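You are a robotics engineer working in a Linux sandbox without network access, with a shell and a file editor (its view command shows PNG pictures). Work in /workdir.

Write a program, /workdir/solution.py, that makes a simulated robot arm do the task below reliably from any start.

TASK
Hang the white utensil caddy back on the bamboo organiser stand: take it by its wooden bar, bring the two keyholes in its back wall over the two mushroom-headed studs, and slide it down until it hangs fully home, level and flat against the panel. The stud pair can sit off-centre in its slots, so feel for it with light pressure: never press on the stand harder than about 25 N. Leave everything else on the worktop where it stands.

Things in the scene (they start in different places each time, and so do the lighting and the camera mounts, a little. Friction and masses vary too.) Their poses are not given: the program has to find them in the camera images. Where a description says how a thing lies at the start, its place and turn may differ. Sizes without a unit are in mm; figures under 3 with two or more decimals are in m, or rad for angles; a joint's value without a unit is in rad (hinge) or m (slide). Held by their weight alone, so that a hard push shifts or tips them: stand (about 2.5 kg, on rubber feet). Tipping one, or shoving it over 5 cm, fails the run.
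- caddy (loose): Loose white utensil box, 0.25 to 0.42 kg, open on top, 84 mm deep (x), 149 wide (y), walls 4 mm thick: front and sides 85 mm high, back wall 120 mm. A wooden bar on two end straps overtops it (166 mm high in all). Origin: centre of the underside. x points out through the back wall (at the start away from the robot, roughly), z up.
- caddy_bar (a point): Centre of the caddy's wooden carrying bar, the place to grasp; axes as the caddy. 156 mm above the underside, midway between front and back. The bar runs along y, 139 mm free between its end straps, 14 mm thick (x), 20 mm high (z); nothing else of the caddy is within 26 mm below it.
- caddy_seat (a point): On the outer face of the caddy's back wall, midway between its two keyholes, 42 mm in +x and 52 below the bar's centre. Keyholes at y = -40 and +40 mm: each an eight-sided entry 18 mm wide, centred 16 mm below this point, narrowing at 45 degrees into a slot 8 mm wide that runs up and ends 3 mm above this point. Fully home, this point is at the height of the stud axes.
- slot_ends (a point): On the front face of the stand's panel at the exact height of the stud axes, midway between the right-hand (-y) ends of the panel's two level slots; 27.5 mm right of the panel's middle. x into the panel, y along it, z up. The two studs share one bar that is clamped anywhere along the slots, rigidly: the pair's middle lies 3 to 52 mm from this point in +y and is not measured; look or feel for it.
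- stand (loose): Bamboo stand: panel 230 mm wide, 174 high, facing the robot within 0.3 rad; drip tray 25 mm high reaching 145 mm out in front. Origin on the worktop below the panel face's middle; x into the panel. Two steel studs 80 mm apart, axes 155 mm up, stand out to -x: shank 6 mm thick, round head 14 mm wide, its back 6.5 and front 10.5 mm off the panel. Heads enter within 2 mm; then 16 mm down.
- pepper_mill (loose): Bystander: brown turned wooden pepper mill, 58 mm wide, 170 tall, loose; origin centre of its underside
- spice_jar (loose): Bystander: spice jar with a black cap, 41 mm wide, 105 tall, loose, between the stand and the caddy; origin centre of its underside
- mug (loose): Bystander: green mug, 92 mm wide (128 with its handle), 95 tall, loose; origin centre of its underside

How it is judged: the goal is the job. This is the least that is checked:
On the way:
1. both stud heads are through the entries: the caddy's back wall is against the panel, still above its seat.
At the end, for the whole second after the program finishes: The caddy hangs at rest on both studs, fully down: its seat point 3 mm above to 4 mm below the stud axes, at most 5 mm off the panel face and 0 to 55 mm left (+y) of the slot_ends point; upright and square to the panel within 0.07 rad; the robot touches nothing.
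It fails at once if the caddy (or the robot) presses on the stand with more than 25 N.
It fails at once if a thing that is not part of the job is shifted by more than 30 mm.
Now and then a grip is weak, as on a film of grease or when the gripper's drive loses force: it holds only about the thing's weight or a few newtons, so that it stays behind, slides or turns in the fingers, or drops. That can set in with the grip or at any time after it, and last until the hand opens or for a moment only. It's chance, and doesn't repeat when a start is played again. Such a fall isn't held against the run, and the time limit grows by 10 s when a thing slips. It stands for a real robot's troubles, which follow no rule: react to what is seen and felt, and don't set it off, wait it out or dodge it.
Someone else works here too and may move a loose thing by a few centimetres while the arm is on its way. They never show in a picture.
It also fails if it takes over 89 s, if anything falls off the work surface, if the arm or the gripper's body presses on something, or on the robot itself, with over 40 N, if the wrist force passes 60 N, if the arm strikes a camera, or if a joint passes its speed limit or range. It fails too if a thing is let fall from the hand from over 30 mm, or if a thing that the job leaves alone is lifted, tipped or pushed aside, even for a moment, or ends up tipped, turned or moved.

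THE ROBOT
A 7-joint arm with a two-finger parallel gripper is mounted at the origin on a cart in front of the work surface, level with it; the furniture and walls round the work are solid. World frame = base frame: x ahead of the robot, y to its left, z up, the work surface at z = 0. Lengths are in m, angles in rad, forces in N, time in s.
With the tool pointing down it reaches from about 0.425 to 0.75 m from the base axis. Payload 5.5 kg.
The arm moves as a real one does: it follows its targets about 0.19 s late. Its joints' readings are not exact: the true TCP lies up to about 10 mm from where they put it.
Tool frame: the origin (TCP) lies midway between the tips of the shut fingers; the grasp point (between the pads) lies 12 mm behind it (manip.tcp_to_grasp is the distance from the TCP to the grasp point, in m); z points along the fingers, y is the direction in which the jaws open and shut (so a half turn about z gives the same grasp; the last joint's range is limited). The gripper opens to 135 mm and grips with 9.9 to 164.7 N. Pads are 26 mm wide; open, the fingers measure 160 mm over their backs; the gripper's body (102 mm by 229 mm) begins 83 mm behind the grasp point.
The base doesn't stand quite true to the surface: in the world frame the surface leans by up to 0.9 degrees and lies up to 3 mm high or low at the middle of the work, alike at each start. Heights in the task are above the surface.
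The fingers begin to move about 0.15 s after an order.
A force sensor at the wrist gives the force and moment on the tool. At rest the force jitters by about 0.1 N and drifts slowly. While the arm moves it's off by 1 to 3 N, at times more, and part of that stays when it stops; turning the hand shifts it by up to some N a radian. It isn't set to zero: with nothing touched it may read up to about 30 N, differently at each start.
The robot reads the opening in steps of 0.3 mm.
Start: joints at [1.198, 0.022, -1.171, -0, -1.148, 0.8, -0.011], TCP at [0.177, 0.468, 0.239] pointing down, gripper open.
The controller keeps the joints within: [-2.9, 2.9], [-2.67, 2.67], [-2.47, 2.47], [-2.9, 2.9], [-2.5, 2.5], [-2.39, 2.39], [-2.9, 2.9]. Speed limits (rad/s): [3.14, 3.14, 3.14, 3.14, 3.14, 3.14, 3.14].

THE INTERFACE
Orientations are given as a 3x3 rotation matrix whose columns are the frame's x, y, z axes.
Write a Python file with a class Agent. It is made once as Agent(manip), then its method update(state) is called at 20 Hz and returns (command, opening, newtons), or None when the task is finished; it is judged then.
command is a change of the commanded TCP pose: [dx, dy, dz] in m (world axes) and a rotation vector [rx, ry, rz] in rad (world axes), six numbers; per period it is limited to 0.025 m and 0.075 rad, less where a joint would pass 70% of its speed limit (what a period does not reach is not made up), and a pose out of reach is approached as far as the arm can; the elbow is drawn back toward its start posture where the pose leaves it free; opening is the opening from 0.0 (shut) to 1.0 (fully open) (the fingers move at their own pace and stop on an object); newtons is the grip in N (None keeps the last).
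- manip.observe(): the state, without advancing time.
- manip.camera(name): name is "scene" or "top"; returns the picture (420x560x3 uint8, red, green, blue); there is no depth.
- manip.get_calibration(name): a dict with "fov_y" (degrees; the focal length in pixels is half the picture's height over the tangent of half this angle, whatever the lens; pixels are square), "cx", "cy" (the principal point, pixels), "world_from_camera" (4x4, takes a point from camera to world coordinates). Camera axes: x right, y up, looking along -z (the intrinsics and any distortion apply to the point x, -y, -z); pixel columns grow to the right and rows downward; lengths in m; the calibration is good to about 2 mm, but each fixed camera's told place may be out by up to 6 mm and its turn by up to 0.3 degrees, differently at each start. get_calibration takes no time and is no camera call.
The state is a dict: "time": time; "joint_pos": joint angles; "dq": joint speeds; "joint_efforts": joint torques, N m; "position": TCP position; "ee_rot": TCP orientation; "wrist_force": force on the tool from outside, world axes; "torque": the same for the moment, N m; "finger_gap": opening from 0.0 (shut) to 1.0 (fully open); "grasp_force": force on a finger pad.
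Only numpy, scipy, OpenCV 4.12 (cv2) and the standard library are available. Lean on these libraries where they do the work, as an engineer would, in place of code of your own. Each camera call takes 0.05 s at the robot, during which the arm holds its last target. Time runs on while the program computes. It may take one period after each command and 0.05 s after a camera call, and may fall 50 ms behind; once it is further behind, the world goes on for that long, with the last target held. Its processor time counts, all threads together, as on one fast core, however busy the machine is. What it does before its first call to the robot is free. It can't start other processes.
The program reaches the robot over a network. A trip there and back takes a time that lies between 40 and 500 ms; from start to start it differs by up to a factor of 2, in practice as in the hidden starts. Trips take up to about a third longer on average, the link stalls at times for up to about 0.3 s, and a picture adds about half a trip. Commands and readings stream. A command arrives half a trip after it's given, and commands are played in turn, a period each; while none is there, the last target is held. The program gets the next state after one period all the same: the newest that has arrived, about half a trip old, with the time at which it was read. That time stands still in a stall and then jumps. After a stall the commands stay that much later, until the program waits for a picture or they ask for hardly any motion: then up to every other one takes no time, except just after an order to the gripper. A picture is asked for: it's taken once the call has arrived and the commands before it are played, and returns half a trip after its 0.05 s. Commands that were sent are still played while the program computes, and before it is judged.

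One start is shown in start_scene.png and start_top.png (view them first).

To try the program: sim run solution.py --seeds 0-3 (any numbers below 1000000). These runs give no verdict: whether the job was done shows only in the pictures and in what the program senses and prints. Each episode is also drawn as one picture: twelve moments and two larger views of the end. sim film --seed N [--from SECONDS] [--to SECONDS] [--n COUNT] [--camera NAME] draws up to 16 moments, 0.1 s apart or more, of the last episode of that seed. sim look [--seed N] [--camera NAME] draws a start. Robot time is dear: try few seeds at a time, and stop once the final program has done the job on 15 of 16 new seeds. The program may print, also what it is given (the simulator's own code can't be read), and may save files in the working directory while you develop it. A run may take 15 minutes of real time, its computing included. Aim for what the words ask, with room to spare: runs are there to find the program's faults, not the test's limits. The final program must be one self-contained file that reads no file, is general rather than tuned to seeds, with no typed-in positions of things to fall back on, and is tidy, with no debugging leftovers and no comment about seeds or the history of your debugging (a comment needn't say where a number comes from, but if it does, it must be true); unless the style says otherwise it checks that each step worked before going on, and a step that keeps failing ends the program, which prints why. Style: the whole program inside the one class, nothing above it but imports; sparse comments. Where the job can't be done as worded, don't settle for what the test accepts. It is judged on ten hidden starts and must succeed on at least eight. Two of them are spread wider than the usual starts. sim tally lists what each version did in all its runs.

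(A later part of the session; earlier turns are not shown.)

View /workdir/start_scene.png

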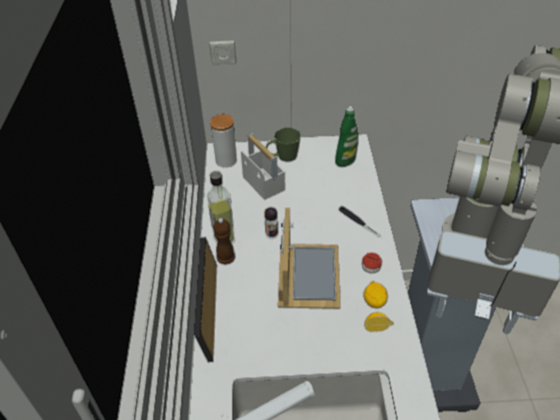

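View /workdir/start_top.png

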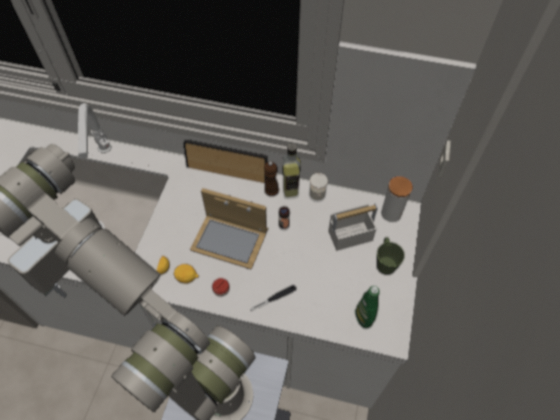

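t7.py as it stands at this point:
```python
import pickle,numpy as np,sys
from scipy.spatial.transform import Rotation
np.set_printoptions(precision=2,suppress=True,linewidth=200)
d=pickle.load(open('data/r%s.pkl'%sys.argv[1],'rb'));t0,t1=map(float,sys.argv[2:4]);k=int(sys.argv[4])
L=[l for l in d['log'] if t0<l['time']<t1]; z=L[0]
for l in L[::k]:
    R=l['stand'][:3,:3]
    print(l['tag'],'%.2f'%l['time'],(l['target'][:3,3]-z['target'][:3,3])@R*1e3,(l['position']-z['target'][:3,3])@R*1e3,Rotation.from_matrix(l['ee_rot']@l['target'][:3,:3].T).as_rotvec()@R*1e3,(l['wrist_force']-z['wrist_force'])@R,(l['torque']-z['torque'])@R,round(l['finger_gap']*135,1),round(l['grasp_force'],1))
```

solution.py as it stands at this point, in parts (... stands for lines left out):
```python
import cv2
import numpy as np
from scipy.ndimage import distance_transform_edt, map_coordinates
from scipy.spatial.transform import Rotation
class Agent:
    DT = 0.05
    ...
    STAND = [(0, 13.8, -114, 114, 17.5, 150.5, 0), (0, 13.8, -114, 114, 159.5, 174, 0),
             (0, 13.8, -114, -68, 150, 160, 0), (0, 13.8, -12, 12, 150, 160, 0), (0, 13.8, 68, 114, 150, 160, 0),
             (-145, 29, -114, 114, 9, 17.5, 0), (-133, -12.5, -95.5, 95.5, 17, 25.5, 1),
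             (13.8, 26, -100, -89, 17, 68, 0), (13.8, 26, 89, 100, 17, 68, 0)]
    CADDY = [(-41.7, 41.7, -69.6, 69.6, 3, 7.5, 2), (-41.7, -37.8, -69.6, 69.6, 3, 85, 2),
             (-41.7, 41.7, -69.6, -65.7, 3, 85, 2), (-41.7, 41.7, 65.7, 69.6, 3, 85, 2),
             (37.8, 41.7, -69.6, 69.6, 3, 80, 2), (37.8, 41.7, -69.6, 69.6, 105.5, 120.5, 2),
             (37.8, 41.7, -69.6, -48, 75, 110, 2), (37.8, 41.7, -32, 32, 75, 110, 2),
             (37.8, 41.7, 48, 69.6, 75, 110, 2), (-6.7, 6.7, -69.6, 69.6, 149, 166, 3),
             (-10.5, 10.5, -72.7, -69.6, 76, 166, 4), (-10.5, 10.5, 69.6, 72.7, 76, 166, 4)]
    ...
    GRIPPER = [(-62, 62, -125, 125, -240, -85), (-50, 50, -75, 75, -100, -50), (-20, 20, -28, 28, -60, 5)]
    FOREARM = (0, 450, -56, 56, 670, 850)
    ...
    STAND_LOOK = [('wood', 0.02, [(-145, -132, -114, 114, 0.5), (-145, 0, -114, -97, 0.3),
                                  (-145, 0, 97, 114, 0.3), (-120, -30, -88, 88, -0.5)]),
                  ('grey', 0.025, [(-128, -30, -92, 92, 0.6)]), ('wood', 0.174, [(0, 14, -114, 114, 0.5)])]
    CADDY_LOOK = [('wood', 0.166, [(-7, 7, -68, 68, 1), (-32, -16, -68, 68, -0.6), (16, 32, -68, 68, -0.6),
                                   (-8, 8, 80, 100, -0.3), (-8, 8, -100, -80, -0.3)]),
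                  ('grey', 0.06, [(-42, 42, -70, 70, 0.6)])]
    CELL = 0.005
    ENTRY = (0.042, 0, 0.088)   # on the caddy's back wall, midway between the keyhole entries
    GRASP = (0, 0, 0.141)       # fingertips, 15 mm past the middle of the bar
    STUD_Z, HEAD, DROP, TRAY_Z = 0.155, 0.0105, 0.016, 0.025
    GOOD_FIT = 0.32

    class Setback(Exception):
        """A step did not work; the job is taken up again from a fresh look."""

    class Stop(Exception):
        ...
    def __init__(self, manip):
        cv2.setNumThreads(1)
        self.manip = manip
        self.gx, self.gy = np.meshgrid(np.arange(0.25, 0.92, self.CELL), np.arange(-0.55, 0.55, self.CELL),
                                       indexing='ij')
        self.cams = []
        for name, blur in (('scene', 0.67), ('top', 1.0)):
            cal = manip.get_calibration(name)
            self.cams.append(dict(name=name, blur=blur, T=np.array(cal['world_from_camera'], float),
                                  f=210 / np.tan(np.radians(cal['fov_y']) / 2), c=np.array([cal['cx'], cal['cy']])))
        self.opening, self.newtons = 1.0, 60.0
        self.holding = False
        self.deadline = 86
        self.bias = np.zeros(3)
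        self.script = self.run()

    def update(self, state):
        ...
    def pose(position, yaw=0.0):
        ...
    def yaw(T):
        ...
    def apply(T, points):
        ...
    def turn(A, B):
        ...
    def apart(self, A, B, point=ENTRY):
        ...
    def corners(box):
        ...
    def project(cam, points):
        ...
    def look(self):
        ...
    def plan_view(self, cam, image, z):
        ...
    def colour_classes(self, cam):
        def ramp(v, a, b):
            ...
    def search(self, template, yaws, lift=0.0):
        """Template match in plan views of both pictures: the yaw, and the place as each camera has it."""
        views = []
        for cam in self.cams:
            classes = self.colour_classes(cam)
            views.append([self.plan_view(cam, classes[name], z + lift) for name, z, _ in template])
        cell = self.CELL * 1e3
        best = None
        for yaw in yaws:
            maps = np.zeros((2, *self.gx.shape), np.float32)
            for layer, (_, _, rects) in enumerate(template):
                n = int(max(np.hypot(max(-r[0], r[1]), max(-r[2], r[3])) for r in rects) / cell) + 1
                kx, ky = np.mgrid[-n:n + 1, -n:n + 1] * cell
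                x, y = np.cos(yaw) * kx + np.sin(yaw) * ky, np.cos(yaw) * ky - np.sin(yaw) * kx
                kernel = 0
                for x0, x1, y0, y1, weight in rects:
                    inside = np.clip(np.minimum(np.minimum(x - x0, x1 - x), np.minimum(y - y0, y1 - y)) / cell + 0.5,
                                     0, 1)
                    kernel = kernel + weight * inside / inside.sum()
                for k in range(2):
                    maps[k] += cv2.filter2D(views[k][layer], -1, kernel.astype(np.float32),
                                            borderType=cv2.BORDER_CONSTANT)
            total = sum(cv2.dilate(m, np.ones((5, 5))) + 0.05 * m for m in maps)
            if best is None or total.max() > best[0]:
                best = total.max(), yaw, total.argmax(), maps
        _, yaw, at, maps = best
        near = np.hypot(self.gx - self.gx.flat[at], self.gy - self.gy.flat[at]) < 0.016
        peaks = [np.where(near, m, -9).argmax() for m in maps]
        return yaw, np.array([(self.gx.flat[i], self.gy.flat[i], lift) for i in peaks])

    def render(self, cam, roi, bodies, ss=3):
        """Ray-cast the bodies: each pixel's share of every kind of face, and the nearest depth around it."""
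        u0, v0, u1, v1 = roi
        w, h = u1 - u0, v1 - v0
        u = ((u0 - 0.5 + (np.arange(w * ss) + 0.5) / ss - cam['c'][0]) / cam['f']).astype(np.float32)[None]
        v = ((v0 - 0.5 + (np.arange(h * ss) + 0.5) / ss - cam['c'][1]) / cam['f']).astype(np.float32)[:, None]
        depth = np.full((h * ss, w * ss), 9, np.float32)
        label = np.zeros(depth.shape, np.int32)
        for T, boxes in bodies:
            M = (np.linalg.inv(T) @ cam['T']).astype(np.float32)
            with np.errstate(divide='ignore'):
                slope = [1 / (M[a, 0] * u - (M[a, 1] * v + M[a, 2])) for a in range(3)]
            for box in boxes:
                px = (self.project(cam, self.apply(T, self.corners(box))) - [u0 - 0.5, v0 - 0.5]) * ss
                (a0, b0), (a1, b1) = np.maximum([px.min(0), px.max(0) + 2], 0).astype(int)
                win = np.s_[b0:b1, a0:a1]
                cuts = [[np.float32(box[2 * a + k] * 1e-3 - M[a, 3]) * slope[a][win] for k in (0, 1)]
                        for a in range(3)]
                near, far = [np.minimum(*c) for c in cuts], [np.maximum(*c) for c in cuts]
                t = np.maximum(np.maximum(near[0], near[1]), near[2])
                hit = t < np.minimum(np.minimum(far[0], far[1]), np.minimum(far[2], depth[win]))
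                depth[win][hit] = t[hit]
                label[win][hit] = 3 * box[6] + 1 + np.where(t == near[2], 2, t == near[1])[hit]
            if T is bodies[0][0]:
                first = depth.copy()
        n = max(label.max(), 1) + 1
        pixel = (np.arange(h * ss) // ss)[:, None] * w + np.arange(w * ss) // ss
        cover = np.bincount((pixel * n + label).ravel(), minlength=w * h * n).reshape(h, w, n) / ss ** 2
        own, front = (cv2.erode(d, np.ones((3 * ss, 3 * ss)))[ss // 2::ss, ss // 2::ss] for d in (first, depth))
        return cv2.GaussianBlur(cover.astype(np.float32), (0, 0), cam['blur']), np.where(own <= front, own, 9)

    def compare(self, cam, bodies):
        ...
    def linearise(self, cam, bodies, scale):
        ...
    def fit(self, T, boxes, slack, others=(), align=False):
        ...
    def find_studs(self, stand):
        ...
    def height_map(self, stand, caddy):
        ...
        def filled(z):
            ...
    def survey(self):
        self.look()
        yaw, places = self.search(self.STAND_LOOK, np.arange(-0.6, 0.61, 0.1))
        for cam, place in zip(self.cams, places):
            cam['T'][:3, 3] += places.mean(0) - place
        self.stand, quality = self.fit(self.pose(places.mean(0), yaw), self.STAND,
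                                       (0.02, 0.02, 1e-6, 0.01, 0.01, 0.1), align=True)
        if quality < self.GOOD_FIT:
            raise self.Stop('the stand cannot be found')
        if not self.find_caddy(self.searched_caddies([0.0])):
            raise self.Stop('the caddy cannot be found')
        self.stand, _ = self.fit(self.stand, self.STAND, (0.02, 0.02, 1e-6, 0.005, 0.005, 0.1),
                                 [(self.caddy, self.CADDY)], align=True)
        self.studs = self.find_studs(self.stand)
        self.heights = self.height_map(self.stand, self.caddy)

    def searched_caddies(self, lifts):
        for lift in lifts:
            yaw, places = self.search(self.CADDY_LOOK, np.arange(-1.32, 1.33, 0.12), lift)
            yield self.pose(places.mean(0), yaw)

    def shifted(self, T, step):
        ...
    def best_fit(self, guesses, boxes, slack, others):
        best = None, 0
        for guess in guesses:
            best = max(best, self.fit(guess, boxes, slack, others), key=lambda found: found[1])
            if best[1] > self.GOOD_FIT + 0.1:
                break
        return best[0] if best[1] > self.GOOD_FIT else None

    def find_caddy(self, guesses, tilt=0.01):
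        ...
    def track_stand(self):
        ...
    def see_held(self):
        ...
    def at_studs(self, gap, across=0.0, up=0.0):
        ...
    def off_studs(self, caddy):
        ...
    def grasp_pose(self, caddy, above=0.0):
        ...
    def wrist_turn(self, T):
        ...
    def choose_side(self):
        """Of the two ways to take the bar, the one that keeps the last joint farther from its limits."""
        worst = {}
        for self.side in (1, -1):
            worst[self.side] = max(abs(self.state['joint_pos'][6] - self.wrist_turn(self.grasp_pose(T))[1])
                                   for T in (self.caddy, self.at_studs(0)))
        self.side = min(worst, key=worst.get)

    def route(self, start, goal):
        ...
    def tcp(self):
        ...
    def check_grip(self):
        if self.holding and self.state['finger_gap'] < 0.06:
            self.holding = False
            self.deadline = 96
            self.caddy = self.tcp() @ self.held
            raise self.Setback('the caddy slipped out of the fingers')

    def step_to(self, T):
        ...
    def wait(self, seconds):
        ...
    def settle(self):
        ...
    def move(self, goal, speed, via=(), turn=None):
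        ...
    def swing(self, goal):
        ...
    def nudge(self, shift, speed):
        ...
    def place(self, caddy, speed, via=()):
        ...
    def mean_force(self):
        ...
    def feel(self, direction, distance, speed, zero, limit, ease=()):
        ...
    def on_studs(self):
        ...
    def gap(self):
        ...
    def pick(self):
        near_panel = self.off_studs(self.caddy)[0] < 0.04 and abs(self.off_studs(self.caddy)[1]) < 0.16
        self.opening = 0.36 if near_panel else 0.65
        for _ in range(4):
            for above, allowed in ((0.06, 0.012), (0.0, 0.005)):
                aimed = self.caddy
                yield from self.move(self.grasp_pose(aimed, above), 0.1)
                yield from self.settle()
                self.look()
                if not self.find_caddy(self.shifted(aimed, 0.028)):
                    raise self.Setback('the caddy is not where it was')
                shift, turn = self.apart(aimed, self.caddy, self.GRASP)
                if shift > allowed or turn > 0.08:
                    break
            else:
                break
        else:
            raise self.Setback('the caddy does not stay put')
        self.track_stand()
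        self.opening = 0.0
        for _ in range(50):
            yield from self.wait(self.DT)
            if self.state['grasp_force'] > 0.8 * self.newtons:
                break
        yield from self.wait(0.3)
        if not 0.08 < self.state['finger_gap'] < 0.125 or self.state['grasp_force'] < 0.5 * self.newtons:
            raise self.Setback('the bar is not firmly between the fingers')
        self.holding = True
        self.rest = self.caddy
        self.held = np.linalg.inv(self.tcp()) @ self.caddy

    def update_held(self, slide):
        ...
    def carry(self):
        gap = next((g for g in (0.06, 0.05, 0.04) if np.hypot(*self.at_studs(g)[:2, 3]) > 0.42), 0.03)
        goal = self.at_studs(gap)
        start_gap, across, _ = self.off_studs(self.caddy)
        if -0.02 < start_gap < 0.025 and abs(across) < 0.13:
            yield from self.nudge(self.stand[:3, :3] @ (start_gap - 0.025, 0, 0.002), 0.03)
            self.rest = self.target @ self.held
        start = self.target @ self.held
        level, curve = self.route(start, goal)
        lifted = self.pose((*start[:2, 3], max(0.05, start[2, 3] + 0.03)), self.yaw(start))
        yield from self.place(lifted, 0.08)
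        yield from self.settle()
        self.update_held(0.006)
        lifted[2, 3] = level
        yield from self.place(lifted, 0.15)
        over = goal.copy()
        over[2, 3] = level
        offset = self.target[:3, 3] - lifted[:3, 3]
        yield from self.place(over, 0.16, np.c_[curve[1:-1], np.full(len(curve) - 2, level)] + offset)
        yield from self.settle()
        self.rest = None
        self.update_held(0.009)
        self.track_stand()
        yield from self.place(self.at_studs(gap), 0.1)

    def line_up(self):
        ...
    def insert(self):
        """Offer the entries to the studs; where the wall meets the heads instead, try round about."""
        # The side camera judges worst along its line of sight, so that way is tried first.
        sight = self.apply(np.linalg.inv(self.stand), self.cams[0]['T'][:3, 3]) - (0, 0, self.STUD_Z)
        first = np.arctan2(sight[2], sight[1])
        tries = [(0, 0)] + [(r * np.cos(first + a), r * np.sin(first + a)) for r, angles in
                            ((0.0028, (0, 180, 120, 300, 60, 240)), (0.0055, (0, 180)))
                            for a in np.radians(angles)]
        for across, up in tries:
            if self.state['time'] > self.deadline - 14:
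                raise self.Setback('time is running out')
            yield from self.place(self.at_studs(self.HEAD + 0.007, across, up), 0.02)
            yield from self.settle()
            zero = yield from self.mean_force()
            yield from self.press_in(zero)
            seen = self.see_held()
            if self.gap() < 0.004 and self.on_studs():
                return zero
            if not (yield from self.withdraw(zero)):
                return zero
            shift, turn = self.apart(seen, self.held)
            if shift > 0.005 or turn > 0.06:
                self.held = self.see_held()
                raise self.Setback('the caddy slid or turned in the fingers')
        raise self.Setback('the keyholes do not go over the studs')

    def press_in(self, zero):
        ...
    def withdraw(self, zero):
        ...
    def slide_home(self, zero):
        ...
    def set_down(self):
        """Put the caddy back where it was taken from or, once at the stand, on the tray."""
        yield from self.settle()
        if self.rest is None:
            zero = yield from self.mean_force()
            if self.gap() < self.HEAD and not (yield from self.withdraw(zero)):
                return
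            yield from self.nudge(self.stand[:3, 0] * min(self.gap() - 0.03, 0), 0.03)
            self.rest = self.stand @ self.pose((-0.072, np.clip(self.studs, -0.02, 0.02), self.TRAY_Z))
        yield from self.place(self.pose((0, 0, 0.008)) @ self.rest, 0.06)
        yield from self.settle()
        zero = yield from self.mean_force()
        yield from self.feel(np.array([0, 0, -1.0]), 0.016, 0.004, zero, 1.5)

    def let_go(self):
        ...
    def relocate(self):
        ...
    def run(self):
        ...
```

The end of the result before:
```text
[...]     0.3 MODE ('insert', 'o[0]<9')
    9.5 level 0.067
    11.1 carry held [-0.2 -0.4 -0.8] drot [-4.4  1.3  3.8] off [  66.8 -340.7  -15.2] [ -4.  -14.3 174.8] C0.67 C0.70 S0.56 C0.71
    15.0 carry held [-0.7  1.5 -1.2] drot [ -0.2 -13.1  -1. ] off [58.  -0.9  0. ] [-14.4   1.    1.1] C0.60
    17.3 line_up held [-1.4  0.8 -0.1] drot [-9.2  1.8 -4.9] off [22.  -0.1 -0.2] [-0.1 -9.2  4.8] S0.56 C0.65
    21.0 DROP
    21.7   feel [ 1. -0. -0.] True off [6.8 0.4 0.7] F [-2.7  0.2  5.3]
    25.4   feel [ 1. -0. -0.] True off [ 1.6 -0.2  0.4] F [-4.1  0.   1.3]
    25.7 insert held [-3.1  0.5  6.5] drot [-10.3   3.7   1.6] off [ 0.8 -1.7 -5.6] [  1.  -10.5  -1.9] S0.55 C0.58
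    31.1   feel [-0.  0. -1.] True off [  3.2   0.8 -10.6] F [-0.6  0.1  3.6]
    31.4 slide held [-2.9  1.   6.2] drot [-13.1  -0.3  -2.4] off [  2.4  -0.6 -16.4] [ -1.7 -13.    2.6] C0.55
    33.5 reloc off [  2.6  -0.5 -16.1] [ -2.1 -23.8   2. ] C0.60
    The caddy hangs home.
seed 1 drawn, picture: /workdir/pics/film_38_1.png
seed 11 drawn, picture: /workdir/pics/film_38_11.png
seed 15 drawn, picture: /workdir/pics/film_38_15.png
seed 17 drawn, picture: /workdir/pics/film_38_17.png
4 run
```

```bash
cd /workdir; sim film --seed 15 --from 11.3 --to 26 --n 16; python3 t7.py 593_219 11.2 26.2 4 | cut -c1-170 | awk 'NR<14 || NR>38'; sim tally
```

```text
picture: /workdir/pics/part_0_15.png
carry 11.22 [0. 0. 0.] [-15.75  89.3   -0.09] [ -3.34   0.65 -34.13] [0. 0. 0.] [0. 0. 0.] 13.8 60.0
carry 11.42 [  9.82 -45.28   0.55] [-10.06  57.27   0.2 ] [ -1.88   0.03 -35.92] [ 1.34 -0.63 -0.57] [-0.07 -0.04 -0.  ] 13.8 60.0
carry 11.62 [ 23.48 -84.33   1.06] [-2.73 11.41  0.73] [ -1.66  -1.2  -34.7 ] [ 1.27 -1.28 -0.59] [-0.19 -0.11 -0.  ] 13.8 60.0
carry 11.82 [  42.15 -113.22    1.51] [  5.18 -33.86   0.34] [ -1.32  -2.71 -30.78] [ 0.62 -1.48 -0.48] [-0.21  0.03  0.  ] 13.8 60.0
carry 12.02 [  60.89 -131.07    1.85] [ 18.78 -73.82   1.63] [ -1.07  -5.13 -25.12] [-0.02 -1.98  3.6 ] [-0.21 -0.04 -0.01] 26.5 0.0
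carry 12.21 [  73.66 -140.83    2.04] [  35.14 -103.82    2.3 ] [ -0.76  -4.88 -18.74] [ 0.64 -2.3   4.07] [-0.23 -0.08 -0.01] 26.9 0.0
let_go 12.42 [  77.71 -143.93    2.09] [  54.63 -125.65    2.9 ] [ -0.19  -3.58 -10.27] [ 0.97 -2.15  4.2 ] [-0.23 -0.09 -0.  ] 2.9 0.0
let_go 12.62 [  77.71 -143.93    2.09] [  69.77 -137.72    2.72] [ 0.53 -1.38 -3.59] [ 0.89 -1.66  3.3 ] [-0.21 -0.12 -0.01] 0.3 0.0
let_go 12.81 [  77.71 -143.93    2.09] [  76.2  -142.6     2.54] [ 0.89 -0.22 -0.76] [ 1.05 -1.18  3.09] [-0.2 -0.1  0. ] 2.0 0.0
let_go 13.02 [  77.71 -143.93    2.09] [  77.51 -143.54    2.63] [ 0.97  0.05 -0.07] [ 0.87 -1.38  3.56] [-0.19 -0.09 -0.  ] 39.0 0.0
let_go 13.22 [  77.57 -143.74   19.59] [  77.72 -143.68    2.65] [ 0.98  0.01 -0.02] [ 0.86 -1.17  3.81] [-0.19 -0.09  0.  ] 48.5 0.0
let_go 13.41 [  77.3  -143.38   54.59] [  77.77 -143.74    3.  ] [ 0.97  0.03 -0.07] [ 0.62 -1.08  3.1 ] [-0.19 -0.09 -0.01] 48.5 0.0
let_go 13.61 [  77.16 -143.2    72.09] [  78.33 -143.49   15.9 ] [ 1.32 -0.87  0.31] [ 0.68 -1.93  1.99] [-0.18 -0.08 -0.02] 48.5 0.0
pick 21.88 [-19.21 -43.56 -51.07] [-19.8  -42.19 -44.14] [ 2.13 -3.33  0.75] [ 0.6  -1.32  2.74] [0.15 0.33 0.  ] 87.8 0.0
pick 22.09 [-19.21 -43.56 -51.07] [-18.68 -42.99 -48.05] [ 2.33 -4.64  0.36] [ 0.81 -1.42  3.64] [0.16 0.34 0.01] 87.8 0.0
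pick 22.29 [-19.21 -43.56 -51.07] [-18.84 -43.16 -49.61] [ 1.67 -2.2   0.35] [ 0.97 -1.4   3.69] [0.17 0.35 0.01] 87.8 0.0
pick 22.50 [-19.21 -43.56 -51.07] [-18.89 -43.2  -50.27] [ 1.35 -1.06  0.39] [ 0.99 -1.23  3.67] [0.16 0.34 0.02] 87.8 0.0
pick 23.52 [-19.21 -43.56 -51.07] [-18.77 -43.2  -50.45] [ 1.31 -1.03  0.44] [ 0.72 -1.14  3.68] [0.15 0.34 0.  ] 87.8 0.0
pick 23.73 [-19.21 -43.56 -51.07] [-18.78 -43.2  -50.46] [ 1.3  -1.    0.45] [ 0.87 -1.35  3.75] [0.15 0.33 0.01] 60.9 0.0
pick 23.93 [-19.21 -43.56 -51.07] [-18.54 -43.13 -50.39] [ 1.4  -1.46  0.54] [ 0.81 -1.21  3.88] [0.15 0.34 0.01] 21.0 0.0
pick 24.12 [-19.21 -43.56 -51.07] [-18.23 -43.05 -50.41] [ 1.47 -1.98  0.79] [ 0.01 -0.16  6.94] [0.32 0.6  0.01] 13.8 59.8
carry 24.32 [-17.53 -44.88 -49.06] [-18.23 -43.05 -50.43] [ -8.01 -14.23  -0.14] [ 0.06 -0.01  8.17] [0.31 0.53 0.02] 13.8 59.8
carry 24.52 [ -6.32 -53.65 -35.6 ] [-17.44 -43.35 -50.74] [-68.49 -94.37  -5.16] [-1.46  6.16 27.04] [0.71 0.06 0.14] 13.8 59.8
carry 24.73 [  6.42 -63.62 -20.32] [-15.87 -49.07 -47.17] [-108.67 -129.94   -9.18] [-0.3  -1.03 -1.56] [ 0.26  0.73 -0.04] 13.8 59.8
carry 24.92 [ 10.11 -66.5  -15.89] [ -4.88 -56.63 -33.79] [-64.45 -72.12  -6.62] [ 1.79 -1.86 -0.18] [0.05 0.16 0.01] 13.8 59.8
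carry 25.12 [ 10.11 -66.5  -15.89] [  4.82 -63.39 -23.18] [-11.21  -9.38  -2.22] [ 1.7  -1.78 -0.32] [-0.16 -0.08  0.  ] 13.8 59.8
carry 25.32 [ 10.11 -66.5  -15.89] [  8.15 -65.71 -18.36] [-0.34  1.41 -0.51] [ 0.58 -1.71 -0.63] [-0.16 -0.06 -0.02] 13.8 59.8
carry 25.52 [ 10.11 -66.5  -15.89] [  9.65 -65.98 -16.17] [1.05 0.49 0.17] [ 1.04 -1.39 -0.58] [-0.15 -0.04  0.  ] 13.8 59.8
carry 25.72 [ 10.25 -66.46 -14.64] [ 10.23 -66.09 -15.55] [ 1.85 -0.78  0.3 ] [ 0.77 -1.34 -0.76] [-0.15 -0.04 -0.01] 13.8 59.8
version 1, grab.py: 1 runs, on seeds 0; peak wrist force 0 N, highest fall 0 mm, largest shift of a thing to be left alone 1 mm
version 2, grab.py: 13 runs, on seeds 1-13; peak wrist force 0 N, highest fall 0 mm, largest shift of a thing to be left alone 1 mm
version 3, ex.py: 2 runs, on seeds 1-2; peak wrist force 6 N, highest fall 0 mm, largest shift of a thing to be left alone 1 mm
version 4, ex.py: 4 runs, on seeds 1-4; peak wrist force 10 N, highest fall 0 mm, largest shift of a thing to be left alone 1 mm
version 5, ex.py: 6 runs, on seeds 5-10; peak wrist force 8 N, highest fall 2 mm, largest shift of a thing to be left alone 1 mm
version 6, ex.py: 8 runs, on seeds 7,11-17; peak wrist force 8 N, highest fall 0 mm, largest shift of a thing to be left alone 1 mm
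version 7, ex.py: 4 runs, on seeds 1,11,15,17; peak wrist force 22 N, highest fall 24 mm, largest shift of a thing to be left alone 1 mm
The program as it stands hasn't run.
```

View /workdir/pics/part_0_15.png

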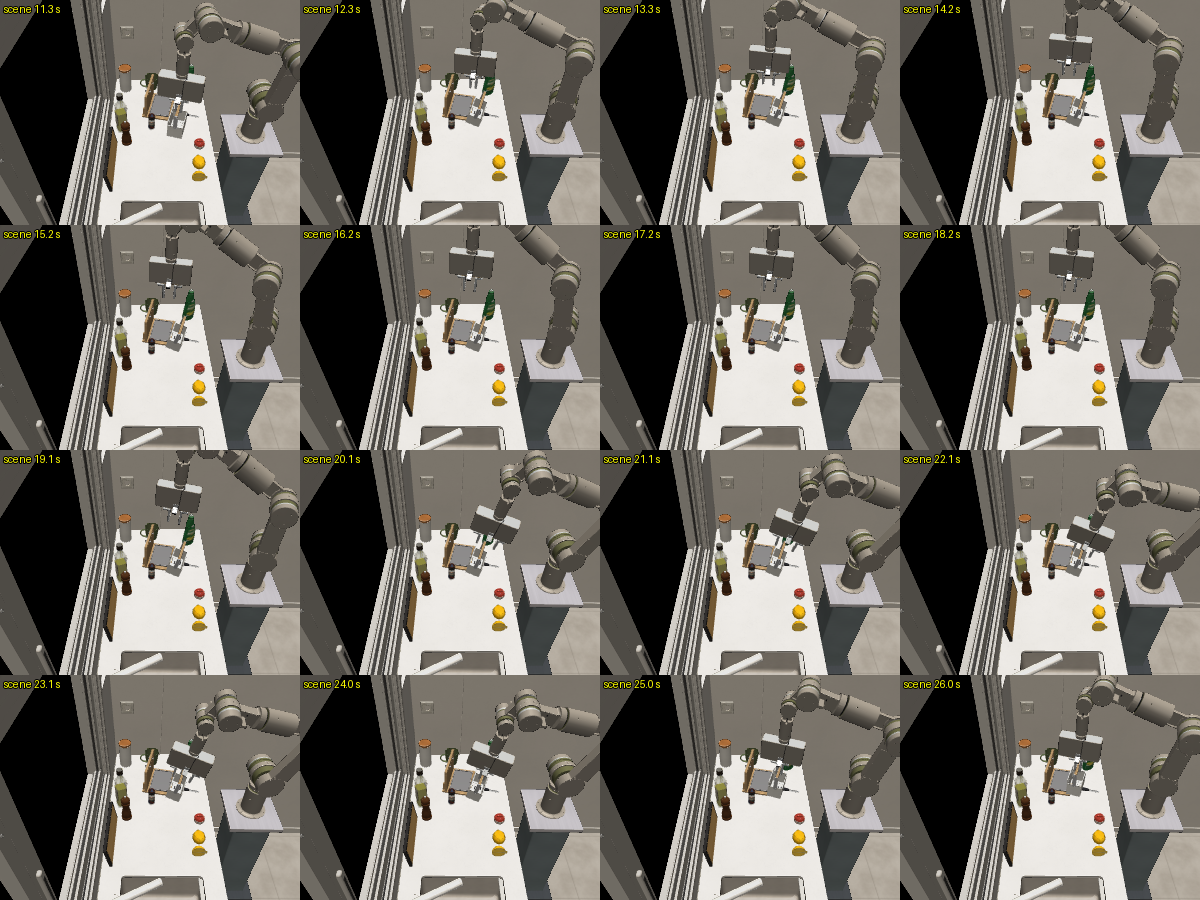

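```bash
cd /workdir; python3 - <<'E'
s=open('solution.py').read()
def rep(a,b):
    global s
    assert s.count(a)==1,(s.count(a),a)
    s=s.replace(a,b)
rep("""        lifted = self.pose((*start[:2, 3], max(0.05, start[2, 3] + 0.03)), self.yaw(start))
        yield from self.place(lifted, 0.08)
""","""        lifted = self.pose((*start[:2, 3], max(0.05, start[2, 3] + 0.035)), self.yaw(start))
        if start[2, 2] < np.cos(0.04):
            yield from self.nudge((0, 0, 0.035), 0.05)
            yield from self.settle()
        yield from self.place(lifted, 0.08)
""")
rep("(start_gap - 0.025, 0, 0.002)","(start_gap - 0.025, 0, 0.003)")
rep("0.155, 0.0105, 0.016, 0.025","0.155, 0.0105, 0.016, 0.022")
rep("""        yield from self.settle()
        if self.rest is None:
""","""        yield from self.settle()
        try:
            self.held, margin = self.see_held(), 0.008
        except self.Setback:
            if not self.holding:
                raise
            margin = 0.028
        if self.rest is None:
""")
rep("self.pose((0, 0, 0.008)) @ self.rest","self.pose((0, 0, margin)) @ self.rest")
rep("np.array([0, 0, -1.0]), 0.016, 0.004","np.array([0, 0, -1.0]), margin + 0.01, 0.003")
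rep("""                self.held = self.see_held()
                raise""","""                raise""")
rep("""        worst = {}
        for self.side in (1, -1):
            worst[self.side] = max(abs(self.state['joint_pos'][6] - self.wrist_turn(self.grasp_pose(T))[1])
                                   for T in (self.caddy, self.at_studs(0)))
""","""        worst = {}
        for side in (1, -1):
            self.side = side
            worst[side] = max(abs(self.state['joint_pos'][6] - self.wrist_turn(self.grasp_pose(T))[1])
                              for T in (self.caddy, self.at_studs(0)))
""")
rep("        best = None\n        for yaw in yaws:\n            maps = np.zeros((2, *self.gx.shape), np.float32)\n","        scores = np.zeros((len(yaws), 2, *self.gx.shape), np.float32)\n        for yaw, maps in zip(yaws, scores):\n")
a=s.index("            total = sum(cv2.dilate"); b=s.index("    def render(")
s=s[:a]+'''        total = np.array([sum(cv2.dilate(m, np.ones((5, 5))) + 0.05 * m for m in maps) for maps in scores])
        for _ in range(2):
            k, i, j = np.unravel_index(total.argmax(), total.shape)
            away = np.hypot(self.gx - self.gx[i, j], self.gy - self.gy[i, j])
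            peaks = [np.where(away < 0.016, m, -9).argmax() for m in scores[k]]
            yield yaws[k], np.array([(self.gx.flat[at], self.gy.flat[at], lift) for at in peaks])
            total[:, away < 0.04] = -9

'''+s[b:]
rep('"""Template match in plan views of both pictures: the yaw, and the place as each camera has it."""','"""The two best matches in plan views of the pictures: yaw, and the place as each camera has it."""')
rep("yaw, places = self.search(self.STAND_LOOK, np.arange(-0.6, 0.61, 0.1))","yaw, places = next(self.search(self.STAND_LOOK, np.arange(-0.6, 0.61, 0.1)))")
rep("""            yaw, places = self.search(self.CADDY_LOOK, np.arange(-1.32, 1.33, 0.12), lift)
            yield self.pose""","""            for yaw, places in self.search(self.CADDY_LOOK, np.arange(-1.32, 1.33, 0.12), lift):
                yield self.pose""")
rep("""        self.holding = False
        self.deadline = 86
""","""        self.holding = False
        self.state = self.target = self.side = self.heights = None
        self.stand = self.studs = self.caddy = self.held = self.rest = None
        self.deadline = 86
""")
open('solution.py','w').write(s)
E
sed -n '/def survey/,$p' solution.py; awk 'length>120' solution.py
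(cat solution.py dbg.txt inj.txt; echo "MODES={'593_219':('carry','abs(o[1])<190'),'625_268':('insert','o[0]<14'),'580_312':('carry','abs(o[1])<200'),'471_164':('carry','abs(o[1])<330 and o[2]>100')}") > ex.py; sim run ex.py --seeds 15,1,3,5 | grep -v -e printed: -e held
```

```text
    def survey(self):
        self.look()
        yaw, places = next(self.search(self.STAND_LOOK, np.arange(-0.6, 0.61, 0.1)))
        for cam, place in zip(self.cams, places):
            cam['T'][:3, 3] += places.mean(0) - place
        self.stand, quality = self.fit(self.pose(places.mean(0), yaw), self.STAND,
                                       (0.02, 0.02, 1e-6, 0.01, 0.01, 0.1), align=True)
        if quality < self.GOOD_FIT:
            raise self.Stop('the stand cannot be found')
        if not self.find_caddy(self.searched_caddies([0.0])):
            raise self.Stop('the caddy cannot be found')
        self.stand, _ = self.fit(self.stand, self.STAND, (0.02, 0.02, 1e-6, 0.005, 0.005, 0.1),
                                 [(self.caddy, self.CADDY)], align=True)
        self.studs = self.find_studs(self.stand)
        self.heights = self.height_map(self.stand, self.caddy)

    def searched_caddies(self, lifts):
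        for lift in lifts:
            for yaw, places in self.search(self.CADDY_LOOK, np.arange(-1.32, 1.33, 0.12), lift):
                yield self.pose(places.mean(0), yaw)

    def shifted(self, T, step):
        """T, then guesses in a ring around it."""
        yield T
        for angle in np.arange(6) * np.pi / 3:
            yield self.pose((step * np.cos(angle), step * np.sin(angle), 0)) @ T

    def best_fit(self, guesses, boxes, slack, others):
        best = None, 0
        for guess in guesses:
            best = max(best, self.fit(guess, boxes, slack, others), key=lambda found: found[1])
            if best[1] > self.GOOD_FIT + 0.1:
                break
        return best[0] if best[1] > self.GOOD_FIT else None

    def find_caddy(self, guesses, tilt=0.01):
        caddy = self.best_fit(guesses, self.CADDY, (0.02, 0.02, 0.01, tilt, tilt, 0.2), [(self.stand, self.STAND)])
        if caddy is not None:
            self.caddy = caddy
        return caddy is not None

    def track_stand(self):
        """Follow the stand if it has been moved; the first, unobstructed fit is kept otherwise."""
        stand = self.best_fit(self.shifted(self.stand, 0.028), self.STAND, (0.02, 0.02, 1e-4, 1e-3, 1e-3, 0.1),
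                              [(self.caddy, self.CADDY)])
        if stand is None:
            raise self.Setback('the stand is not where it was')
        shift, turn = self.apart(stand, self.stand, (0, 0, self.STUD_Z))
        if shift > 0.001 or turn > 0.01:
            self.stand = stand

    def see_held(self):
        """The caddy's pose in the hand, as seen now. It takes in the arm's own position error."""
        self.look()
        self.check_grip()
        guess = self.tcp() @ self.held
        others = [(self.stand, self.STAND)]
        self.caddy, quality = self.fit(guess, self.CADDY, (0.005, 0.005, 0.005, 0.02, 0.02, 0.02), others)
        if quality < self.GOOD_FIT + 0.1:
            slid = self.pose((0, 0, -0.012)) @ guess
            for start in (self.caddy, slid):
                caddy, better = self.fit(start, self.CADDY, (0.02, 0.02, 0.02, 0.2, 0.05, 0.05), others)
                if better > quality + 0.03:
                    self.caddy, quality = caddy, better
        if quality < self.GOOD_FIT - 0.05:
            raise self.Setback('the caddy is not seen in the hand')
        return np.linalg.inv(self.tcp()) @ self.caddy

    # Planning

    def at_studs(self, gap, across=0.0, up=0.0):
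        """Caddy pose with the entries on the stud axes and the back wall gap off the panel."""
        return self.stand @ self.pose(np.array([-gap, self.studs + across, self.STUD_Z + up]) - self.ENTRY)

    def off_studs(self, caddy):
        """Gap, sideways and upward offset of a caddy pose, as at_studs takes them."""
        x, y, z = self.apply(np.linalg.inv(self.stand) @ caddy, self.ENTRY)
        return np.array([-x, y - self.studs, z - self.STUD_Z])

    def grasp_pose(self, caddy, above=0.0):
        T = caddy @ self.pose(np.add(self.GRASP, (0, 0, above)), self.side * np.pi / 2)
        T[:3, 1:3] *= -1
        T[:3, 3] += self.bias
        return T

    def wrist_turn(self, T):
        """Turn of the hand about the vertical, on top of the base's swing, that leads to pose T."""
        now = self.target
        swing = np.arctan2(T[1, 3], T[0, 3]) - np.arctan2(now[1, 3], now[0, 3])
        last = self.state['joint_pos'][6]
        return swing, (self.yaw(T) - self.yaw(now) - swing - last + np.pi) % (2 * np.pi) - np.pi + last

    def choose_side(self):
        """Of the two ways to take the bar, the one that keeps the last joint farther from its limits."""
        worst = {}
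        for side in (1, -1):
            self.side = side
            worst[side] = max(abs(self.state['joint_pos'][6] - self.wrist_turn(self.grasp_pose(T))[1])
                              for T in (self.caddy, self.at_studs(0)))
        self.side = min(worst, key=worst.get)

    def route(self, start, goal):
        """The lowest carrying height with a clear, short curve from start to goal, and that curve."""
        s = np.linspace(0, 1, 36)[:, None]
        a, b = start[:2, 3], goal[:2, 3]
        pulls = np.array([(0, 0)] + [(r * np.cos(t), r * np.sin(t)) for r in (0.1, 0.2, 0.32)
                                     for t in np.arange(8) * np.pi / 4])
        pa, pb = np.repeat(pulls, len(pulls), 0)[:, None], np.tile(pulls, (len(pulls), 1))[:, None]
        curves = a + (b - a) * s ** 2 * (3 - 2 * s) + 3 * s * (1 - s) * ((1 - s) * pa + s * pb)
        along = np.cumsum(np.linalg.norm(np.diff(curves, axis=1, prepend=curves[:, :1]), axis=2), axis=1)
        length = along[:, -1:] + 1e-9
        yaws = self.yaw(start) + (self.yaw(goal) - self.yaw(start)) * along / length
        rim = np.array([x + 1j * y for x in np.linspace(-0.042, 0.042, 5) for y in np.linspace(-0.075, 0.075, 7)
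                        if abs(x) > 0.04 or abs(y) > 0.07])
        outline = (curves[..., 0] + 1j * curves[..., 1])[..., None] + np.exp(1j * yaws)[..., None] * rim
        cells = [(outline.real - self.gx[0, 0]) / self.CELL, (outline.imag - self.gy[0, 0]) / self.CELL]
        radius = np.linalg.norm(curves, axis=2)
        reachable = ((radius.min(1) > min(0.43, radius[0, 0], radius[0, -1]) - 0.005)
                     & (radius.max(1) < max(0.73, radius[0, 0], radius[0, -1]) + 0.005))
        local = self.apply(np.linalg.inv(self.stand), np.dstack([self.gx, self.gy, 0 * self.gx]))
        panel = (abs(local[..., 0] - 0.008) < 0.02) & (abs(local[..., 1]) < 0.117)
        heights = np.maximum(self.heights, 0.175 * panel)
        for level in (0.067, 0.1, 0.145, 0.21):
            free = heights < level - 0.03
            room = (distance_transform_edt(free) - distance_transform_edt(~free)) * self.CELL
            room = map_coordinates(room, cells, order=1, mode='nearest').min(2)
            # Near its ends the curve need only keep the room it has there.
            need = np.minimum(np.minimum(room[:, :1] + 0.2 * along, room[:, -1:] + 0.2 * (length - along)) - 0.004,
                              0.035)
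            short = np.maximum(need - room, 0).max(1) + ~reachable
            best = (length[:, 0] + 100 * short + 5 * np.maximum(0.06 - room, 0).mean(1)).argmin()
            if short[best] < 0.002:
                break
        return level, curves[best]

    # Motion

    def tcp(self):
        T = np.eye(4)
        T[:3, :3], T[:3, 3] = self.state['ee_rot'], self.state['position']
        return T

    def check_grip(self):
        if self.holding and self.state['finger_gap'] < 0.06:
            self.holding = False
            self.deadline = 96
            self.caddy = self.tcp() @ self.held
            raise self.Setback('the caddy slipped out of the fingers')

    def step_to(self, T):
        command = np.r_[T[:3, 3] - self.target[:3, 3], self.turn(self.target, T)]
        self.target = T.copy()
        yield command
        self.check_grip()

    def wait(self, seconds):
        for _ in range(round(seconds / self.DT)):
            yield from self.step_to(self.target)

    def settle(self):
        """Wait until the arm has caught up with its target and stands still."""
        calm = 0
        for _ in range(40):
            before = self.state
            yield from self.wait(self.DT)
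            if self.state['time'] > before['time']:
                still = np.linalg.norm(self.state['position'] - before['position']) < 2.5e-4
                shift, turn = self.apart(self.tcp(), self.target, (0, 0, 0))
                calm = calm + 1 if still and shift < 0.002 and turn < 0.01 else 0
            if calm == 3:
                return
        if self.apart(self.tcp(), self.target, (0, 0, 0))[0] > 0.004:
            self.target = self.tcp()

    def move(self, goal, speed, via=(), turn=None):
        start = self.target.copy()
        points = np.array([start[:3, 3], *via, goal[:3, 3]])
        along = np.r_[0, np.cumsum(np.linalg.norm(np.diff(points, axis=0), axis=1) + 1e-9)]
        turn = self.turn(start, goal) if turn is None else turn
        seconds = max(along[-1] / speed, np.linalg.norm(turn) / 0.8, 2 * np.sqrt(along[-1]), 0.2)
        n = int(seconds / self.DT) + 1
        for s in (1 - np.cos(np.pi * np.arange(1, n + 1) / n)) / 2:
            T = self.pose([np.interp(s * along[-1], along, p) for p in points.T])
            T[:3, :3] = Rotation.from_rotvec(s * turn).as_matrix() @ start[:3, :3]
            yield from self.step_to(T)

    def swing(self, goal):
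        """Move the empty hand round the base, high above the worktop."""
        a, b = self.target[:3, 3], goal[:3, 3]
        swing, wrist = self.wrist_turn(goal)
        s = np.linspace(0, 1, 20)[1:-1]
        angle = np.arctan2(a[1], a[0]) + s * swing
        radius = (1 - s) * np.hypot(*a[:2]) + s * np.hypot(*b[:2])
        z = (1 - s) * a[2] + s * b[2]
        z += np.maximum(0.3 - z, 0) * np.sqrt(np.sin(np.pi * s)) * min(1, 3 * abs(swing))
        yield from self.move(goal, 0.26, np.c_[radius * np.cos(angle), radius * np.sin(angle), z],
                             np.array([0, 0, swing + wrist]))

    def nudge(self, shift, speed):
        yield from self.move(self.pose(shift) @ self.target, speed)

    def place(self, caddy, speed, via=()):
        yield from self.move(caddy @ np.linalg.inv(self.held), speed, via)

    def mean_force(self):
        samples = []
        for _ in range(4):
            yield from self.wait(self.DT)
            samples.append(self.state['wrist_force'])
        return np.mean(samples, 0)

    def feel(self, direction, distance, speed, zero, limit, ease=()):
        """Creep until the force against the motion passes limit; says whether it did.
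        Along the axes in ease the hand gives way to pressure meanwhile."""
        last, forces, gone = None, [0.0], 0.0
        while gone < distance:
            if self.state['time'] == last:
                yield from self.wait(self.DT)
                continue
            last = self.state['time']
            force = self.state['wrist_force'] - zero
            forces.append(-force @ direction)
            if min(forces[-2:]) > limit or forces[-1] > 1.5 * limit or np.linalg.norm(force) > 12:
                lead = (self.target[:3, 3] - self.state['position']) @ direction
                yield from self.step_to(self.pose(-direction * np.clip(lead, 0, 0.003)) @ self.target)
                return True
            gone += speed * self.DT
            shift = direction * speed * self.DT
            for axis in ease:
                if abs(force @ axis) > 1.2:
                    shift = shift + axis * np.sign(force @ axis) * 7e-5
            yield from self.step_to(self.pose(shift) @ self.target)
        return False

    # The job

    def on_studs(self):
        gap, across, up = self.off_studs(self.caddy)
        return gap < 0.006 and abs(across) < 0.006 and -self.DROP - 0.006 < up < 0.004

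    def gap(self):
        return self.off_studs(self.tcp() @ self.held)[0]

    def pick(self):
        near_panel = self.off_studs(self.caddy)[0] < 0.04 and abs(self.off_studs(self.caddy)[1]) < 0.16
        self.opening = 0.36 if near_panel else 0.65
        for _ in range(4):
            for above, allowed in ((0.06, 0.012), (0.0, 0.005)):
                aimed = self.caddy
                yield from self.move(self.grasp_pose(aimed, above), 0.1)
                yield from self.settle()
                self.look()
                if not self.find_caddy(self.shifted(aimed, 0.028)):
                    raise self.Setback('the caddy is not where it was')
                shift, turn = self.apart(aimed, self.caddy, self.GRASP)
                if shift > allowed or turn > 0.08:
                    break
            else:
                break
        else:
            raise self.Setback('the caddy does not stay put')
        self.track_stand()
        self.opening = 0.0
        for _ in range(50):
            yield from self.wait(self.DT)
            if self.state['grasp_force'] > 0.8 * self.newtons:
                break
        yield from self.wait(0.3)
        if not 0.08 < self.state['finger_gap'] < 0.125 or self.state['grasp_force'] < 0.5 * self.newtons:
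            raise self.Setback('the bar is not firmly between the fingers')
        self.holding = True
        self.rest = self.caddy
        self.held = np.linalg.inv(self.tcp()) @ self.caddy

    def update_held(self, slide):
        held, before = self.see_held(), self.held
        self.held = held
        change = self.apply(held, self.GRASP) - self.apply(before, self.GRASP)
        if np.hypot(change[0], change[2]) > slide or np.linalg.norm(self.turn(before, held)) > 0.07:
            raise self.Setback('the caddy slid or turned in the fingers')
        # The pads centre the bar, so an offset along the jaws is the arm's own error.
        self.bias = -self.apply(held, self.GRASP)[1] * self.tcp()[:3, 1]

    def carry(self):
        gap = next((g for g in (0.06, 0.05, 0.04) if np.hypot(*self.at_studs(g)[:2, 3]) > 0.42), 0.03)
        goal = self.at_studs(gap)
        start_gap, across, _ = self.off_studs(self.caddy)
        if -0.02 < start_gap < 0.025 and abs(across) < 0.13:
            yield from self.nudge(self.stand[:3, :3] @ (start_gap - 0.025, 0, 0.003), 0.03)
            self.rest = self.target @ self.held
        start = self.target @ self.held
        level, curve = self.route(start, goal)
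        lifted = self.pose((*start[:2, 3], max(0.05, start[2, 3] + 0.035)), self.yaw(start))
        if start[2, 2] < np.cos(0.04):
            yield from self.nudge((0, 0, 0.035), 0.05)
            yield from self.settle()
        yield from self.place(lifted, 0.08)
        yield from self.settle()
        self.update_held(0.006)
        lifted[2, 3] = level
        yield from self.place(lifted, 0.15)
        over = goal.copy()
        over[2, 3] = level
        offset = self.target[:3, 3] - lifted[:3, 3]
        yield from self.place(over, 0.16, np.c_[curve[1:-1], np.full(len(curve) - 2, level)] + offset)
        yield from self.settle()
        self.rest = None
        self.update_held(0.009)
        self.track_stand()
        yield from self.place(self.at_studs(gap), 0.1)

    def line_up(self):
        for _ in range(4):
            yield from self.place(self.at_studs(0.022), 0.05)
            yield from self.settle()
            self.update_held(0.006)
            self.track_stand()
            shift, turn = self.apart(self.caddy, self.at_studs(0.022))
            if shift < 0.003 and turn < 0.02:
                return
        raise self.Setback('the caddy does not line up with the studs')

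    def insert(self):
        """Offer the entries to the studs; where the wall meets the heads instead, try round about."""
        # The side camera judges worst along its line of sight, so that way is tried first.
        sight = self.apply(np.linalg.inv(self.stand), self.cams[0]['T'][:3, 3]) - (0, 0, self.STUD_Z)
        first = np.arctan2(sight[2], sight[1])
        tries = [(0, 0)] + [(r * np.cos(first + a), r * np.sin(first + a)) for r, angles in
                            ((0.0028, (0, 180, 120, 300, 60, 240)), (0.0055, (0, 180)))
                            for a in np.radians(angles)]
        for across, up in tries:
            if self.state['time'] > self.deadline - 14:
                raise self.Setback('time is running out')
            yield from self.place(self.at_studs(self.HEAD + 0.007, across, up), 0.02)
            yield from self.settle()
            zero = yield from self.mean_force()
            yield from self.press_in(zero)
            seen = self.see_held()
            if self.gap() < 0.004 and self.on_studs():
                return zero
            if not (yield from self.withdraw(zero)):
                return zero
            shift, turn = self.apart(seen, self.held)
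            if shift > 0.005 or turn > 0.06:
                raise self.Setback('the caddy slid or turned in the fingers')
        raise self.Setback('the keyholes do not go over the studs')

    def press_in(self, zero):
        """Advance until the back wall meets the panel or the stud heads."""
        inward = self.stand[:3, 0]
        if not (yield from self.feel(inward, self.gap() - 0.002, 0.004, zero, 1.3)):
            yield from self.feel(inward, 0.008, 0.0015, zero, 1.0)
        if 0.003 < self.gap() < 0.008:
            # A head is rubbing on the rim of its entry.
            yield from self.feel(inward, self.gap() + 0.003, 0.0015, zero, 3.5)

    def withdraw(self, zero):
        """Back away from the studs; False if the caddy turns out to be hooked on them."""
        hooked = yield from self.feel(-self.stand[:3, 0], self.HEAD + 0.005 - self.gap(), 0.005, zero, 2.5)
        yield from self.settle()
        return not hooked

    def slide_home(self, zero):
        inward, across, up = self.stand[:3, :3].T
        yield from self.nudge(-inward * 0.001, 0.005)
        for _ in range(5):
            left = self.off_studs(self.caddy)[2] + self.DROP
            stopped = yield from self.feel(-up, left - 0.003, 0.004, zero, 3.0, (inward, across))
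            if not stopped:
                stopped = yield from self.feel(-up, 0.009, 0.0015, zero, 2.5, (inward, across))
            sideways = (self.state['wrist_force'] - zero) @ across
            self.see_held()
            if self.on_studs() and abs(self.off_studs(self.caddy)[2] + self.DROP) < 0.003:
                return
            if not stopped or not self.on_studs():
                break
            if abs(sideways) > 1:
                # The shanks are on the slopes that lead into the slots.
                yield from self.nudge(across * np.sign(sideways) * 0.0013, 0.005)
                yield from self.wait(0.4)
            else:
                # The wall is resting on the heads: it has to go closer to the panel.
                yield from self.nudge(up * 0.0015, 0.005)
                yield from self.feel(inward, 0.005, 0.0015, zero, 2.0)
        raise self.Setback('the caddy does not slide home')

    def set_down(self):
        """Put the caddy back where it was taken from or, once at the stand, on the tray."""
        yield from self.settle()
        try:
            self.held, margin = self.see_held(), 0.008
        except self.Setback:
            if not self.holding:
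                raise
            margin = 0.028
        if self.rest is None:
            zero = yield from self.mean_force()
            if self.gap() < self.HEAD and not (yield from self.withdraw(zero)):
                return
            yield from self.nudge(self.stand[:3, 0] * min(self.gap() - 0.03, 0), 0.03)
            self.rest = self.stand @ self.pose((-0.072, np.clip(self.studs, -0.02, 0.02), self.TRAY_Z))
        yield from self.place(self.pose((0, 0, margin)) @ self.rest, 0.06)
        yield from self.settle()
        zero = yield from self.mean_force()
        yield from self.feel(np.array([0, 0, -1.0]), margin + 0.01, 0.003, zero, 1.5)

    def let_go(self):
        if self.holding:
            self.caddy = self.tcp() @ self.held
        self.holding = False
        self.opening = 0.36
        for _ in range(40):
            yield from self.wait(self.DT)
            if self.state['finger_gap'] > 0.3:
                break
        yield from self.nudge((0, 0, 0.07), 0.12)
        yield from self.settle()

    def relocate(self):
        """Find the caddy after it has been let go or lost."""
        last = self.caddy
        self.look()
        gap, across, _ = self.off_studs(last)
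        guesses = [self.at_studs(0.001, 0, -self.DROP)] if -0.01 < gap < 0.012 and abs(across) < 0.02 else []
        z = self.TRAY_Z if -0.02 < gap < 0.1 and abs(across + self.studs) < 0.115 else 0.0
        if self.find_caddy(guesses + [self.pose((*last[:2, 3], z), self.yaw(last))], 0.05):
            return
        x, y, _ = self.target[:3, 3]
        aside = self.pose(0, min(-np.arctan2(y, x), 0)) @ self.grasp_pose(self.pose((x, y, 0.2), self.yaw(last)))
        yield from self.nudge((0, 0, max(0.34 - self.target[2, 3], 0)), 0.2)
        yield from self.move(aside, 0.25)
        yield from self.settle()
        self.look()
        if not self.find_caddy(self.searched_caddies([0.0, self.TRAY_Z, 0.012]), 0.2):
            raise self.Stop('the caddy is not seen standing anywhere')
        yield from self.move(self.grasp_pose(self.caddy, 0.12), 0.25)

    def run(self):
        self.target = self.tcp()
        self.survey()
        self.choose_side()
        yield from self.swing(self.grasp_pose(self.pose(self.caddy[:3, 3], self.yaw(self.caddy)), 0.1))
        for _ in range(5):
            try:
                yield from self.pick()
                if self.on_studs():
                    self.rest = None
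                    zero = yield from self.mean_force()
                else:
                    yield from self.carry()
                    yield from self.line_up()
                    zero = yield from self.insert()
                yield from self.slide_home(zero)
            except self.Setback as setback:
                print(f"{self.state['time']:.1f} s: {setback}")
                if self.holding:
                    try:
                        yield from self.set_down()
                    except self.Setback as setback:
                        print(f"{self.state['time']:.1f} s: {setback}")
            yield from self.let_go()
            yield from self.relocate()
            if (self.on_studs() and self.off_studs(self.caddy)[2] < 0.003 - self.DROP
                    and self.apart(self.caddy, self.stand)[1] < 0.06):
                print('The caddy hangs home.')
                return
            if self.state['time'] > self.deadline - 20:
                raise self.Stop('no time is left for another try')
        raise self.Stop('the caddy is still not hung after five tries')
seed 15: ran (49.23 s, 4.75 s of it while the program computed)
  peaks (forces smoothed over 0.04 s; joint_speed as a share of its limit): {'wrist_N': 6.61, 'joint_speed': 0.37}
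    0.3 593_219 stand [ 593.5 -219.2] -0.19 caddy [451.1 233.3   5.9] -0.35 studs -1.5 S0.56 C0.68 S0.57
    0.3 MODE ('carry', 'abs(o[1])<190')
    8.0 level 0.067
    11.6 DROP
    12.5 s: the caddy slipped out of the fingers
    18.4 reloc off [148.2  86.5 -41.4] [-204.3 -189.4 -107.1] C-0.15 C0.69
    23.1 level 0.067
    37.9   feel [ 1. -0. -0.] True off [-0.2  0.4  0.5] F [-1.3 -0.2  0.4]
    45.4   feel [-0.  0. -1.] True off [  1.1   0.  -17.3] F [-0.6  0.2  4.2]
    47.7 reloc off [  2.7   0.5 -16. ] [ -0.7 -21.5  -1.3] C0.60
    The caddy hangs home.
seed 1: ran (53.68 s, 4.57 s of it while the program computed)
  peaks (forces smoothed over 0.04 s; joint_speed as a share of its limit): {'wrist_N': 14.07, 'joint_speed': 0.26}
    0.3 625_268 stand [625.5 268.6] -0.26 caddy [ 589.6 -175.8   -6. ] -0.15 studs 9.7 S0.60 C0.73 S0.60
    0.3 MODE ('insert', 'o[0]<14')
    10.2 level 0.067
    20.8 DROP
    21.7 s: the caddy slipped out of the fingers
    23.8 reloc off [ 10.4   8.8 -39.8] [-15.6 -61.5 -22.2] S0.64 C0.60
    29.1 level 0.067
    43.0   feel [ 1. -0. -0.] True off [-0.3  0.1  0.5] F [-1.5 -0.   0. ]
    49.7   feel [-0.  0. -1.] True off [  1.3   0.5 -15.7] F [-0.4 -0.6  3.6]
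    52.1 reloc off [  2.    0.  -15.8] [ -7.1 -24.4  -1.7] C0.65
    The caddy hangs home.
seed 3: stopped at 89.00 s: out of time (89.0 s, 8.52 s of it while the program computed)
  peaks (forces smoothed over 0.04 s; joint_speed as a share of its limit): {'wrist_N': 4.32, 'joint_speed': 0.32}; upsets: ['caddy was moved 25 mm at 5.9 s']
    0.4 580_312 stand [580.2 312.8] 0.2 caddy [ 573.6 -307.9   -3.5] -0.41 studs -3.6 S0.56 C0.74 S0.56
    0.4 MODE ('carry', 'abs(o[1])<200')
    13.1 level 0.067
    18.1 DROP
    18.9 s: the caddy slipped out of the fingers
    28.1 reloc off [  76.9 -127.8  -42.7] [310.5  56.9 -61.8] C-0.20 C-0.33 C0.12 C-0.38 C0.71
    33.0 level 0.067
    36.1 s: the caddy slid or turned in the fingers
    47.0 reloc off [  75.2 -126.9  -44. ] [325.2  61.2 -58.3] C0.72
    52.2 s: the bar is not firmly between the fingers
    54.6 reloc off [  74.8 -126.9  -43.3] [323.   59.3 -66.3] C0.73 C0.70 S0.57 C0.72
    59.6 level 0.067
    63.0 s: the caddy slid or turned in the fingers
    74.1 reloc off [  73.1 -126.4  -46. ] [326.   63.5 -37.5] C0.68
    79.0 level 0.067
    82.4 s: the caddy slid or turned in the fingers
seed 5: ran (53.92 s, 6.03 s of it while the program computed)
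  peaks (forces smoothed over 0.04 s; joint_speed as a share of its limit): {'wrist_N': 5.1, 'joint_speed': 0.26}
    0.3 471_164 stand [ 471.1 -164.3] -0.13 caddy [564.4 291.4   1.6] -0.42 studs 23.5 S0.46 C0.62 S0.46
    0.3 MODE ('carry', 'abs(o[1])<330 and o[2]>100')
    8.3 level 0.21
    12.4 DROP
    13.2 s: the caddy slipped out of the fingers
    19.9 reloc off [-80.3 331.2 -54.9] [  -0.6   -3.3 -277.8] C-0.35 C0.73
    26.3 level 0.21
    42.9   feel [ 1. -0. -0.] True off [-0.1  0.3  0.4] F [-1.6  0.1  0.2]
    49.8   feel [-0.  0. -1.] True off [  1.5  -0.2 -16.6] F [-0.8  0.1  4.2]
    52.4 reloc off [  2.6  -0.7 -16.3] [ -0.6 -23.1  -7.4] C0.59
    The caddy hangs home.
seed 1 drawn, picture: /workdir/pics/film_42_1.png
seed 3 drawn, picture: /workdir/pics/film_42_3.png
seed 5 drawn, picture: /workdir/pics/film_42_5.png
seed 15 drawn, picture: /workdir/pics/film_42_15.png
4 run
```

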